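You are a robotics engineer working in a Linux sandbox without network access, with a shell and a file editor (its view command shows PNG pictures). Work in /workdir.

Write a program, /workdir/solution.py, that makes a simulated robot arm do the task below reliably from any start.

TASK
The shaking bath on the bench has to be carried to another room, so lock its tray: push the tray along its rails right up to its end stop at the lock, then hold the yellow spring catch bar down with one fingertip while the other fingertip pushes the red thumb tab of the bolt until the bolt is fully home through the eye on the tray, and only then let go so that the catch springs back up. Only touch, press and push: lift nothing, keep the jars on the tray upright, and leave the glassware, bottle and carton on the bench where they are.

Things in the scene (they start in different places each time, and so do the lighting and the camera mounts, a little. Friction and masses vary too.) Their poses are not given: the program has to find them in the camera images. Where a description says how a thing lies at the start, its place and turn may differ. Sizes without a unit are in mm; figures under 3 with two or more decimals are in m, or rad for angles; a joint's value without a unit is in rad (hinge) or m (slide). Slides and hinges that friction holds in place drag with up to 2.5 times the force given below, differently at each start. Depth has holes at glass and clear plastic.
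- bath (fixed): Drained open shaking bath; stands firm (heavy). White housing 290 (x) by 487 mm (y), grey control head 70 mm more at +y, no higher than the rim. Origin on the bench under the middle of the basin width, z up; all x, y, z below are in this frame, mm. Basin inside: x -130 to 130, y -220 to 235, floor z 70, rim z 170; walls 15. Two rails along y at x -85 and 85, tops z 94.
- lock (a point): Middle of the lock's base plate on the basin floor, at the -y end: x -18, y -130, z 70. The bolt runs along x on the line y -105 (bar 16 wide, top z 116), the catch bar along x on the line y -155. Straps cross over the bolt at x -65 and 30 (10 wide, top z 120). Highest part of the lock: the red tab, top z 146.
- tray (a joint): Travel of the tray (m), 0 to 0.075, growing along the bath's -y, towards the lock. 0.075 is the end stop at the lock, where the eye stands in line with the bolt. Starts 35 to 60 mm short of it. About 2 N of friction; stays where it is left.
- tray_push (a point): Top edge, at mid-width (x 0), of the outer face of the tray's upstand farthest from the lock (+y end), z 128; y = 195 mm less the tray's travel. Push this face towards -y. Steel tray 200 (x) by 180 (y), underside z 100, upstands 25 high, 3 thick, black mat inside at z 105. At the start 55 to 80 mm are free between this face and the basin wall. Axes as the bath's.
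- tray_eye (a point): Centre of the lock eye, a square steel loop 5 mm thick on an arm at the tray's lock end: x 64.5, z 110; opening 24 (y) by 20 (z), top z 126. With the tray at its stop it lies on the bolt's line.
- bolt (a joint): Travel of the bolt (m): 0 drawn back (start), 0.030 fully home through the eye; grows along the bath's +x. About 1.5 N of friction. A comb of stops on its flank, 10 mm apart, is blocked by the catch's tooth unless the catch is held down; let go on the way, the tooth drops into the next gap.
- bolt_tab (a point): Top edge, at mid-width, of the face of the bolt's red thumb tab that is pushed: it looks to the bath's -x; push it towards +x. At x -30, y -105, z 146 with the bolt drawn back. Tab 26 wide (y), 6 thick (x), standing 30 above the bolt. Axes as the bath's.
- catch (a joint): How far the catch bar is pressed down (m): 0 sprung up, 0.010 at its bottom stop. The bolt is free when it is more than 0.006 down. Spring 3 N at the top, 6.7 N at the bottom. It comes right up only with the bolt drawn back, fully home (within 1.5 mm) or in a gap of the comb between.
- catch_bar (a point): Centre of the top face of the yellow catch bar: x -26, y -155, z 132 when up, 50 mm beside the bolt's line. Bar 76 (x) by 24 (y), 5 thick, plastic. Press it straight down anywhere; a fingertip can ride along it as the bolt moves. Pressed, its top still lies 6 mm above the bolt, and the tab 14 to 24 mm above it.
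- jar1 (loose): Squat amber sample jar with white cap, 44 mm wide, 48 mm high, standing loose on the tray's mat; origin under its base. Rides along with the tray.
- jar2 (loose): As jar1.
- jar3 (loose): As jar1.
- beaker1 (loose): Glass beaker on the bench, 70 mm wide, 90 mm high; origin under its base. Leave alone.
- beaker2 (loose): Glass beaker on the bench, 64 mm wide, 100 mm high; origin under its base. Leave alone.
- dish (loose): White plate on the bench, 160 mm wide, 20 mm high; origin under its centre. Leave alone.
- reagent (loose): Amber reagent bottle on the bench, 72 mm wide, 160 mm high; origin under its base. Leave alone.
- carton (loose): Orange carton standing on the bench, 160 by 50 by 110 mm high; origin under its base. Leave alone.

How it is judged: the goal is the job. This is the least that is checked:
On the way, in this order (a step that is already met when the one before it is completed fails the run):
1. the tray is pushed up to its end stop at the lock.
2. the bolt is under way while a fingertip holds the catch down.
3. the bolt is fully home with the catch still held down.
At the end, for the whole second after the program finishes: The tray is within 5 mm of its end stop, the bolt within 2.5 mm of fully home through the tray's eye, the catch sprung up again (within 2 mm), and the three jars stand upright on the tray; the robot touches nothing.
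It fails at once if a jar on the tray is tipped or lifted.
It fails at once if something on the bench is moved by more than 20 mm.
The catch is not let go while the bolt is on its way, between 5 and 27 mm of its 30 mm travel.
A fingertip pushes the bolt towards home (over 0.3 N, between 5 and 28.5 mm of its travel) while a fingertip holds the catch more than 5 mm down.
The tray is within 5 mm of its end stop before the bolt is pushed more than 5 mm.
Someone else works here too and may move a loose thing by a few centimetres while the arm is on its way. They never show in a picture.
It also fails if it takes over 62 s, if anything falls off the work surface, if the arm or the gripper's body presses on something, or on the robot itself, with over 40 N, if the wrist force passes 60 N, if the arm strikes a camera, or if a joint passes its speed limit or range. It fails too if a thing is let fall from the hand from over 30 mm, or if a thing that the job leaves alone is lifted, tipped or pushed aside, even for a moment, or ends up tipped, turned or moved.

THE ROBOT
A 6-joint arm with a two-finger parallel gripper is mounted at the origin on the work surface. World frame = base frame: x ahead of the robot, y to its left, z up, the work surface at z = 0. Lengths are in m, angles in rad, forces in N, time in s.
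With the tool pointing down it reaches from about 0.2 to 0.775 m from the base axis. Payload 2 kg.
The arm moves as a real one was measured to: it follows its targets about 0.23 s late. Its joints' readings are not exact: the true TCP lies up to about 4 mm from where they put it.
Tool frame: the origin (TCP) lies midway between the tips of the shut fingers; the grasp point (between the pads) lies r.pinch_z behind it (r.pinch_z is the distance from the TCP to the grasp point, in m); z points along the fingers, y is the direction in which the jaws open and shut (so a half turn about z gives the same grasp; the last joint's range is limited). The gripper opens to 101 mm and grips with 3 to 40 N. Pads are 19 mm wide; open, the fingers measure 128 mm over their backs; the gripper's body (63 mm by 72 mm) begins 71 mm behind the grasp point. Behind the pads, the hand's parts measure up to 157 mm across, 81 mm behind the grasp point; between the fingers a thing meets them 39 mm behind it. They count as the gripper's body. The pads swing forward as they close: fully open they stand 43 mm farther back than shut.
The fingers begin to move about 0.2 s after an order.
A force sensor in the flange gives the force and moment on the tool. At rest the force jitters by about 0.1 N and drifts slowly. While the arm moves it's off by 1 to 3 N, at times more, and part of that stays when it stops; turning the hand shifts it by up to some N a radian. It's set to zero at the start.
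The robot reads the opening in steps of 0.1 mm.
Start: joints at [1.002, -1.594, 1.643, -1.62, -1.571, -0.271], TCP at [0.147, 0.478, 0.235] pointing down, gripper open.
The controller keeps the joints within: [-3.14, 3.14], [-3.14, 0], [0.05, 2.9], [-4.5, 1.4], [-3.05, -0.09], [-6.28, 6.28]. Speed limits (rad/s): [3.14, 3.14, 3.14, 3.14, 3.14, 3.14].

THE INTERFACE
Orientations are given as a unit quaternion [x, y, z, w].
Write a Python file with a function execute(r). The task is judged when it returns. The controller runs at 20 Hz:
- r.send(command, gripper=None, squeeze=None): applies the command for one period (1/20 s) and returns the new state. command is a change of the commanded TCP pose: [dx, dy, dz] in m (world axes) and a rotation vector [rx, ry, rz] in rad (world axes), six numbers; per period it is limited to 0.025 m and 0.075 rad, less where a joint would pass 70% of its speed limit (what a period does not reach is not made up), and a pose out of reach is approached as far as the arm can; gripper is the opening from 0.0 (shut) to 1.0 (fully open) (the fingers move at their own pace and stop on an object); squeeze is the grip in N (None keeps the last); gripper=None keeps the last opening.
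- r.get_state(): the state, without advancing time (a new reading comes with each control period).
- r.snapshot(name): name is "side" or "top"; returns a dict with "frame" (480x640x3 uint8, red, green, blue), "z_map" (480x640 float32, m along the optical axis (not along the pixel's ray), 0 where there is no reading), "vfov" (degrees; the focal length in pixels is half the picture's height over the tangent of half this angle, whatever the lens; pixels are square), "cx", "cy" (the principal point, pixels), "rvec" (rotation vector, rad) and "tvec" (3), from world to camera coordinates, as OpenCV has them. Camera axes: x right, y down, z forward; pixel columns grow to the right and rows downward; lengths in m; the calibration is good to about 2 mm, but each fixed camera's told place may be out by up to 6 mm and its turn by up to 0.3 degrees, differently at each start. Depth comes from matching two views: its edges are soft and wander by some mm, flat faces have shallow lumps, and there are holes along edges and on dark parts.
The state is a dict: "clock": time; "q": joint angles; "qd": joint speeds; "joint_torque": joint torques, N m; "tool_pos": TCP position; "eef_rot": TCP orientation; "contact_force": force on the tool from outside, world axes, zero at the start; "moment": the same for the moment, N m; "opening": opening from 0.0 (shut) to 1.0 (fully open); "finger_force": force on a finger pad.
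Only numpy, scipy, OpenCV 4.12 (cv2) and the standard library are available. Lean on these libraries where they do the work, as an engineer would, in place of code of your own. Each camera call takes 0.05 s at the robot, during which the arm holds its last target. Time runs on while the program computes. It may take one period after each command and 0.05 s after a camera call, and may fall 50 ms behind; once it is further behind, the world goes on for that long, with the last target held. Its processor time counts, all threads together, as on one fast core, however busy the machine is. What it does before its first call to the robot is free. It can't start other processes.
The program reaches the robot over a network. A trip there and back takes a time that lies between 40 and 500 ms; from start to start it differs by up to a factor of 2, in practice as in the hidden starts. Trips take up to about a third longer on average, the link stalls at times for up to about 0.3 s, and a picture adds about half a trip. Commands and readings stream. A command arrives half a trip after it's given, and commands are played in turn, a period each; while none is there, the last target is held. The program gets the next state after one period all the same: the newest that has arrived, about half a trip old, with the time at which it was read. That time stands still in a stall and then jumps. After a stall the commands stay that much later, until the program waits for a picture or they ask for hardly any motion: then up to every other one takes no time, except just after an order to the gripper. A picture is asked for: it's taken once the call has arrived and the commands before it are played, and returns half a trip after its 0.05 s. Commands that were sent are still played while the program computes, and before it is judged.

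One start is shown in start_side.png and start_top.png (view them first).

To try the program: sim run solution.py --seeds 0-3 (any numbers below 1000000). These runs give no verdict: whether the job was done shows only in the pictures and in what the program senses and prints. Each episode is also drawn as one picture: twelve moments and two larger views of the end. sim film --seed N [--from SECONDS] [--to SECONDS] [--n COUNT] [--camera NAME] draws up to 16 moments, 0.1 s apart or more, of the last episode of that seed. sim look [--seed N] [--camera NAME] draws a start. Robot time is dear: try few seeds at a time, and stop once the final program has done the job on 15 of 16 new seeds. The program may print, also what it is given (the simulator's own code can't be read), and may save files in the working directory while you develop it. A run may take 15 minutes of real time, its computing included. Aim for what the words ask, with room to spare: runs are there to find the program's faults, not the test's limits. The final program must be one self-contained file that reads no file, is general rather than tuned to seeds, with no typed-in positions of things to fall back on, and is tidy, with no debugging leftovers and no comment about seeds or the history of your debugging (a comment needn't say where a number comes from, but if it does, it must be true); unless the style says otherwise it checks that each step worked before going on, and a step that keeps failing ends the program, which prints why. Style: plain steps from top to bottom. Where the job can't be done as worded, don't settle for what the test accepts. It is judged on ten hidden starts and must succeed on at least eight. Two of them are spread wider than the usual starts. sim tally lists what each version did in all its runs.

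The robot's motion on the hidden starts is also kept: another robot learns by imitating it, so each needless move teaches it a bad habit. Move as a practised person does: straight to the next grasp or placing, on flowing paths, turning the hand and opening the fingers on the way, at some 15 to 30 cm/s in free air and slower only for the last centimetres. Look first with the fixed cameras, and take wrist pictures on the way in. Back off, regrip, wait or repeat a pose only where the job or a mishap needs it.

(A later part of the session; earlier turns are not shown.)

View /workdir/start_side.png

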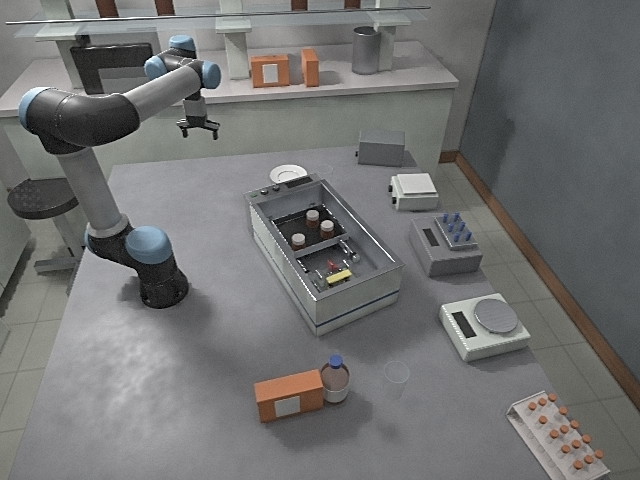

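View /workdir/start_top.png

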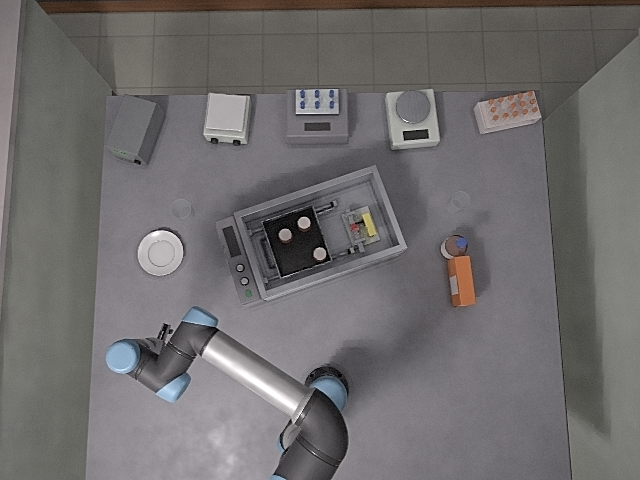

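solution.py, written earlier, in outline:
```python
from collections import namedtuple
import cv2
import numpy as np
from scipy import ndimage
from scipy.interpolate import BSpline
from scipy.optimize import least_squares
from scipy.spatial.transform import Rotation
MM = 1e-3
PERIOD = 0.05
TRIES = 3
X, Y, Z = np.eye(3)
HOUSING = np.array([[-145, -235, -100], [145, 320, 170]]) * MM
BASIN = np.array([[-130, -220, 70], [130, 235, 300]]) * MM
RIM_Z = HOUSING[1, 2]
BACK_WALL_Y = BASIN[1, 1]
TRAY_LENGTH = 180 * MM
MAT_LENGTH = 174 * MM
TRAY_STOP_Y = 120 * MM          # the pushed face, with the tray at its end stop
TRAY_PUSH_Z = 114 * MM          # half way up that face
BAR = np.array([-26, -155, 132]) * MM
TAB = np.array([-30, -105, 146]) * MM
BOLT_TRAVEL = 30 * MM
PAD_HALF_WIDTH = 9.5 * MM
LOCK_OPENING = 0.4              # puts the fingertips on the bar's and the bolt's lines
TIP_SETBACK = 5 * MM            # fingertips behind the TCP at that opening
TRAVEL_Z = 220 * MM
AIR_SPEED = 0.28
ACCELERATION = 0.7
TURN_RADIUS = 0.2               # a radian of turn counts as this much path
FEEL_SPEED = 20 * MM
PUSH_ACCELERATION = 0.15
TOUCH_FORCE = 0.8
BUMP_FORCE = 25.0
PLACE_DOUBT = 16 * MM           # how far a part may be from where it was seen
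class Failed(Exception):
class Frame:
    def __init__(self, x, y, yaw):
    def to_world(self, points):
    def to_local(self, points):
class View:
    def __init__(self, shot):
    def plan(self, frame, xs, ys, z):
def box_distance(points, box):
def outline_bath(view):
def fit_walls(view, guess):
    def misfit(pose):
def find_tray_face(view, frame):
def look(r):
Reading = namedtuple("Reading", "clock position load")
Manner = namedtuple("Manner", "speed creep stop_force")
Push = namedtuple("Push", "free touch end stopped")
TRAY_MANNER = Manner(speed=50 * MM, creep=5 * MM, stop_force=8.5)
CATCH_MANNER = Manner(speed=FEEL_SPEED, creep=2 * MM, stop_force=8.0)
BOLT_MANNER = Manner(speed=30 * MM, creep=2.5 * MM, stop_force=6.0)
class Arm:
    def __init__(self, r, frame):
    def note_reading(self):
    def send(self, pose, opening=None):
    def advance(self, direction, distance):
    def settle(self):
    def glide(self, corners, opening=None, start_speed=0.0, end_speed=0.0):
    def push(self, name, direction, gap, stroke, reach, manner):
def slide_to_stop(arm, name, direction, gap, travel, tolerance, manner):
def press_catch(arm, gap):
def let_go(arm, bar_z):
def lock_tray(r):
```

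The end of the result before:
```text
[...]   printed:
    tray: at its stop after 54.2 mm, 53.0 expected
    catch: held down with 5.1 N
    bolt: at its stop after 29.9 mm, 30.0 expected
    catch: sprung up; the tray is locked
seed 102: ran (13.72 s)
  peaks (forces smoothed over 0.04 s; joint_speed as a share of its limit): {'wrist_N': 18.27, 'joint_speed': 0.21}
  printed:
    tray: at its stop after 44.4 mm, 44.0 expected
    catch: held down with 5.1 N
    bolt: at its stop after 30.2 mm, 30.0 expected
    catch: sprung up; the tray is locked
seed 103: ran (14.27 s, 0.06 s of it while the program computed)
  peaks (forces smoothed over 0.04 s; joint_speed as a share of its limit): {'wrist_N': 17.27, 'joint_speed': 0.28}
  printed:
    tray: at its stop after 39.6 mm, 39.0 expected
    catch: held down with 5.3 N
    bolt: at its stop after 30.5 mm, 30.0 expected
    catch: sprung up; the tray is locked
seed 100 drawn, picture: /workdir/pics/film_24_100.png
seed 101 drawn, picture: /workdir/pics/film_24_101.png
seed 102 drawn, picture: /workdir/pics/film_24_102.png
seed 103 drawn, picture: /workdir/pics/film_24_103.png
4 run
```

```bash
cd /workdir; cat > t5.py <<'E'
import pickle,glob
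from solution import *
o=[]
for f in sorted(glob.glob('data/r_*.pkl'))[:12]:
    v=View(pickle.load(open(f,'rb'))[1]['top']);rim=v.points[abs(v.points[:,2]-RIM_Z)<.015]
    g=np.zeros((200,200),'u1');c=((rim[:,:2]-[-.3,-.7])/.007).astype(int);c=c[((c>=0)&(c<200)).all(1)];g[c[:,0],c[:,1]]=255;g[0]=g[:,0]=90
    o.append(cv2.resize(g,None,fx=2,fy=2,interpolation=0))
cv2.imwrite('pics/rim.png',np.vstack([np.hstack(o[i:i+4]) for i in(0,4,8)]))
E
python3 t5.py
```

View /workdir/pics/rim.png

View /workdir/pics/film_24_101.png

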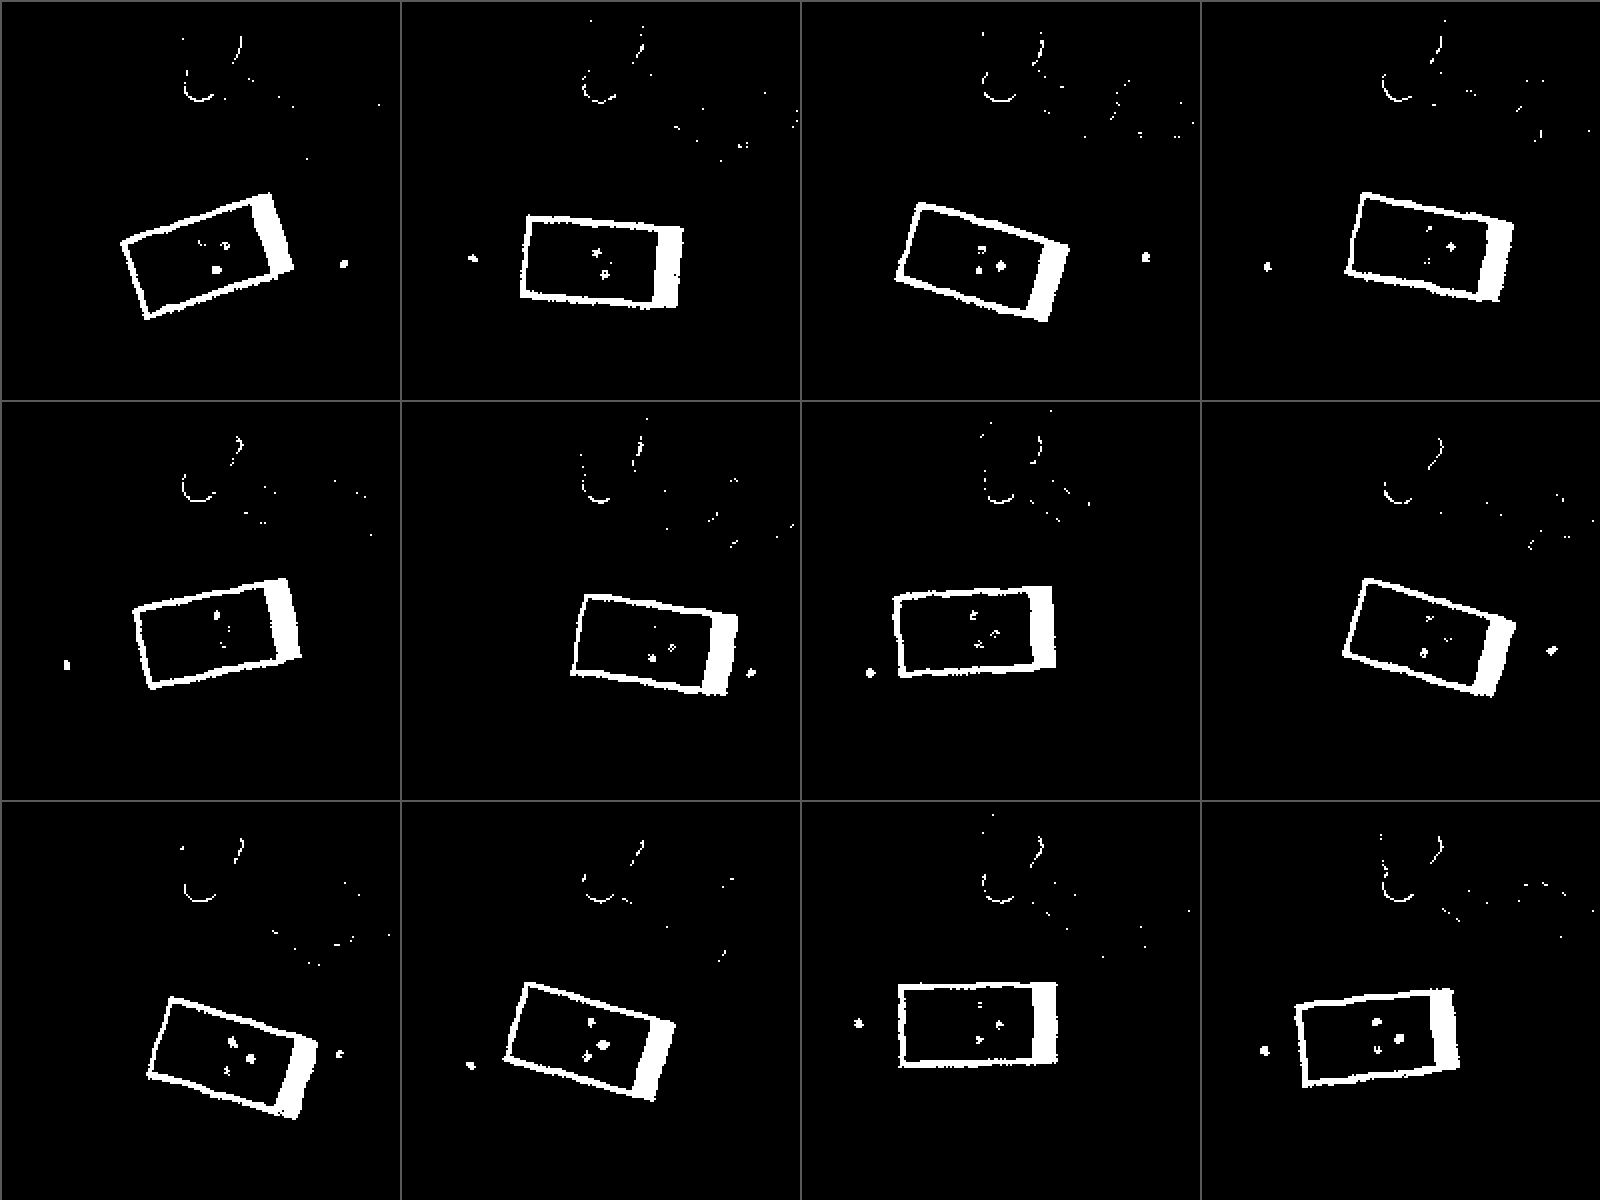

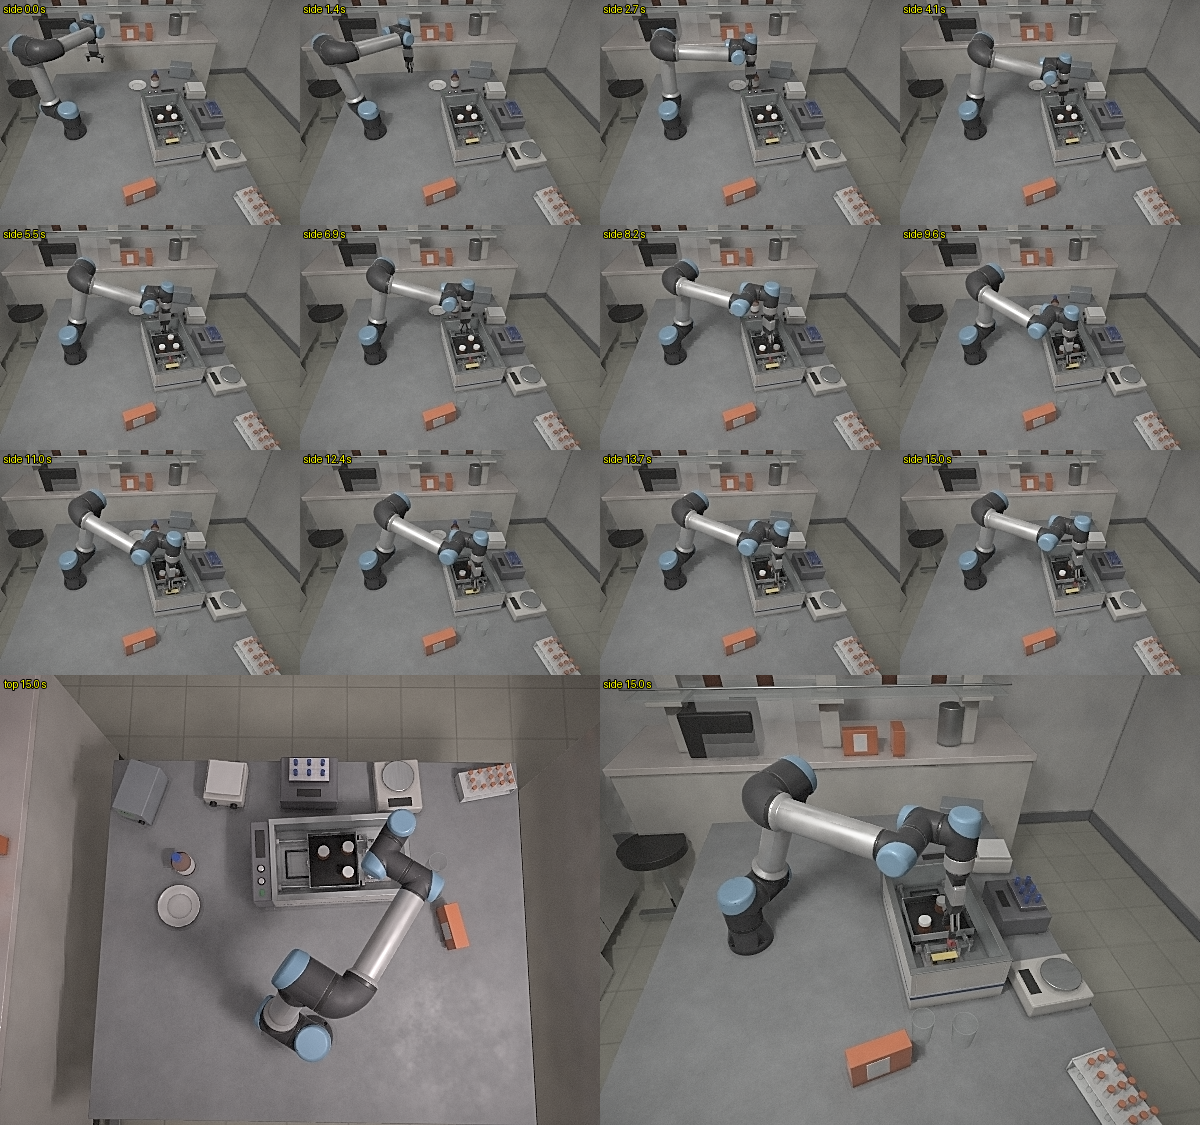

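```bash
cd /workdir; sim run solution.py --seeds 104-109 | grep -v drawn
```

```text
seed 104: ran (14.34 s)
  peaks (forces smoothed over 0.04 s; joint_speed as a share of its limit): {'wrist_N': 19.46, 'joint_speed': 0.23}
  printed:
    tray: at its stop after 51.2 mm, 51.0 expected
    catch: held down with 5.0 N
    bolt: at its stop after 30.1 mm, 30.0 expected
    catch: sprung up; the tray is locked
seed 105: ran (14.39 s)
  peaks (forces smoothed over 0.04 s; joint_speed as a share of its limit): {'wrist_N': 19.55, 'joint_speed': 0.23}
  printed:
    tray: at its stop after 51.2 mm, 53.0 expected
    catch: held down with 5.1 N
    bolt: at its stop after 31.0 mm, 30.0 expected
    catch: sprung up; the tray is locked
seed 106: ran (14.35 s)
  peaks (forces smoothed over 0.04 s; joint_speed as a share of its limit): {'wrist_N': 24.03, 'joint_speed': 0.26}
  printed:
    tray: at its stop after 36.9 mm, 38.0 expected
    catch: held down with 5.0 N
    bolt: at its stop after 30.7 mm, 30.0 expected
    catch: sprung up; the tray is locked
seed 107: ran (14.73 s, 0.05 s of it while the program computed)
  peaks (forces smoothed over 0.04 s; joint_speed as a share of its limit): {'wrist_N': 19.17, 'joint_speed': 0.28}
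  printed:
    tray: at its stop after 48.5 mm, 47.0 expected
    catch: held down with 5.0 N
    bolt: at its stop after 30.7 mm, 30.0 expected
    catch: sprung up; the tray is locked
seed 108: ran (14.37 s)
  peaks (forces smoothed over 0.04 s; joint_speed as a share of its limit): {'wrist_N': 19.02, 'joint_speed': 0.22}
  printed:
    tray: at its stop after 55.0 mm, 56.0 expected
    catch: held down with 5.0 N
    bolt: at its stop after 32.0 mm, 30.0 expected
    catch: sprung up; the tray is locked
seed 109: ran (14.29 s)
  peaks (forces smoothed over 0.04 s; joint_speed as a share of its limit): {'wrist_N': 18.7, 'joint_speed': 0.24}
  printed:
    tray: at its stop after 45.5 mm, 47.0 expected
    catch: held down with 5.1 N
    bolt: at its stop after 30.9 mm, 30.0 expected
    catch: sprung up; the tray is locked
6 run
```

```bash
cd /workdir; sim run solution.py --seeds 110-115 | grep -v drawn; sim tally; python3 - <<'E'
import cv2,glob,numpy as np
o=[]
for s in range(100,116):
    im=cv2.imread(glob.glob(f'pics/film_*_{s}.png')[0])[675:,600:]
    c=cv2.resize(im[130:370,220:460],None,fx=2,fy=2,interpolation=cv2.INTER_CUBIC);cv2.putText(c,str(s),(5,22),0,.7,(0,255,255),2);o.append(c)
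cv2.imwrite('pics/ends.png',np.vstack([np.hstack(o[i:i+4]) for i in range(0,16,4)]))
E
```

View /workdir/pics/ends.png

```text
seed 110: ran (14.21 s)
  peaks (forces smoothed over 0.04 s; joint_speed as a share of its limit): {'wrist_N': 21.82, 'joint_speed': 0.24}
  printed:
    tray: at its stop after 54.7 mm, 56.0 expected
    catch: held down with 4.9 N
    bolt: at its stop after 30.2 mm, 30.0 expected
    catch: sprung up; the tray is locked
seed 111: ran (14.37 s, 0.06 s of it while the program computed)
  peaks (forces smoothed over 0.04 s; joint_speed as a share of its limit): {'wrist_N': 18.41, 'joint_speed': 0.25}
  printed:
    tray: at its stop after 42.1 mm, 41.0 expected
    catch: held down with 5.0 N
    bolt: at its stop after 31.0 mm, 30.0 expected
    catch: sprung up; the tray is locked
seed 112: ran (14.27 s, 0.06 s of it while the program computed)
  peaks (forces smoothed over 0.04 s; joint_speed as a share of its limit): {'wrist_N': 17.55, 'joint_speed': 0.23}
  printed:
    tray: at its stop after 43.7 mm, 44.0 expected
    catch: held down with 5.0 N
    bolt: at its stop after 30.9 mm, 30.0 expected
    catch: sprung up; the tray is locked
seed 113: ran (14.42 s)
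  peaks (forces smoothed over 0.04 s; joint_speed as a share of its limit): {'wrist_N': 21.32, 'joint_speed': 0.25}
  printed:
    tray: at its stop after 49.4 mm, 50.0 expected
    catch: held down with 5.1 N
    bolt: at its stop after 29.5 mm, 30.0 expected
    catch: sprung up; the tray is locked
seed 114: ran (13.69 s)
  peaks (forces smoothed over 0.04 s; joint_speed as a share of its limit): {'wrist_N': 16.75, 'joint_speed': 0.27}
  printed:
    tray: at its stop after 45.7 mm, 45.0 expected
    catch: held down with 5.1 N
    bolt: at its stop after 30.3 mm, 30.0 expected
    catch: sprung up; the tray is locked
seed 115: ran (14.77 s)
  peaks (forces smoothed over 0.04 s; joint_speed as a share of its limit): {'wrist_N': 19.47, 'joint_speed': 0.26}
  printed:
    tray: at its stop after 61.0 mm, 61.0 expected
    catch: held down with 5.1 N
    bolt: at its stop after 30.6 mm, 30.0 expected
    catch: sprung up; the tray is locked
6 run
version 1, grab.py: 6 runs, on seeds 0-5; peak wrist force 0 N, highest fall 0 mm, largest shift of a thing to be left alone 0 mm
version 2, exp.py: 1 runs, on seeds 0; peak wrist force 50 N, highest fall 0 mm, largest shift of a thing to be left alone 0 mm
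version 3, dev.py: 3 runs, on seeds 1-3; peak wrist force 20 N, highest fall 0 mm, largest shift of a thing to be left alone 0 mm
version 4, devf.py: 1 runs, on seeds 4; peak wrist force 19 N, highest fall 0 mm, largest shift of a thing to be left alone 0 mm
version 5, dev.py: 4 runs, on seeds 5-8; peak wrist force 20 N, highest fall 0 mm, largest shift of a thing to be left alone 0 mm
version 6, dev.py: 5 runs, on seeds 5,20-23; peak wrist force 25 N, highest fall 0 mm, largest shift of a thing to be left alone 0 mm
version 7, solution.py as it stands: 16 runs, on seeds 100-115; peak wrist force 24 N, highest fall 0 mm, largest shift of a thing to be left alone 0 mm
```

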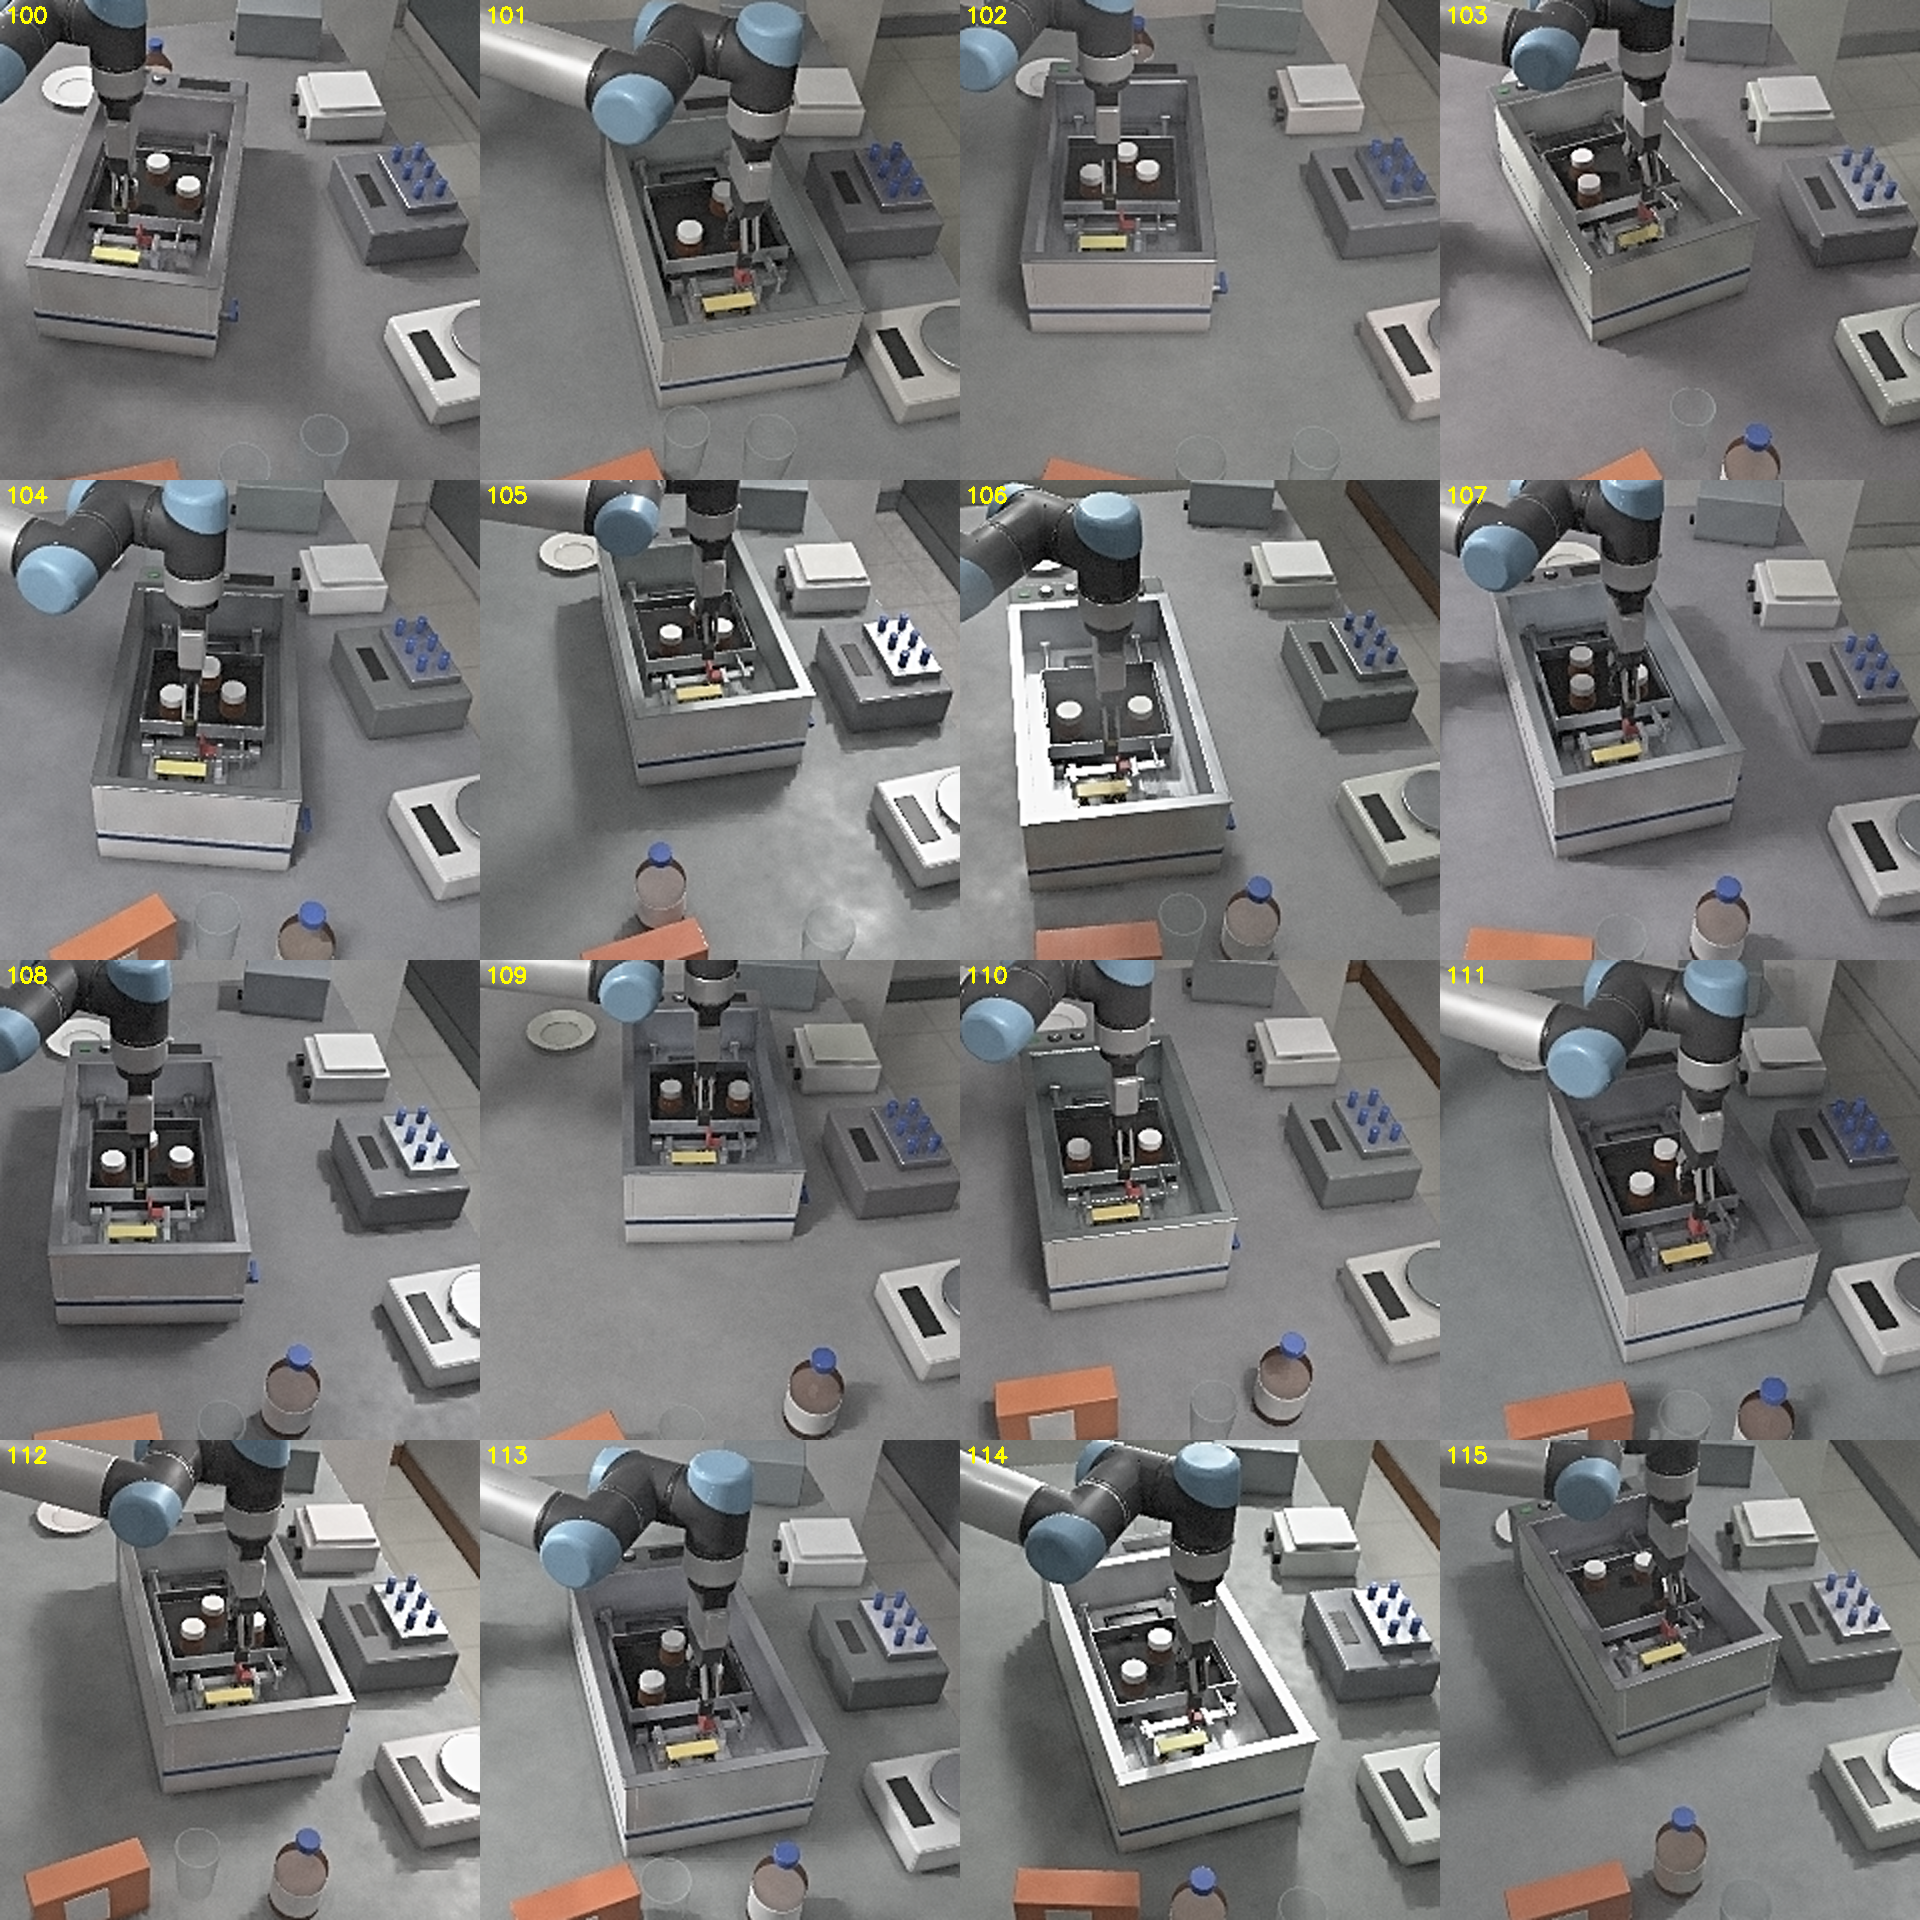

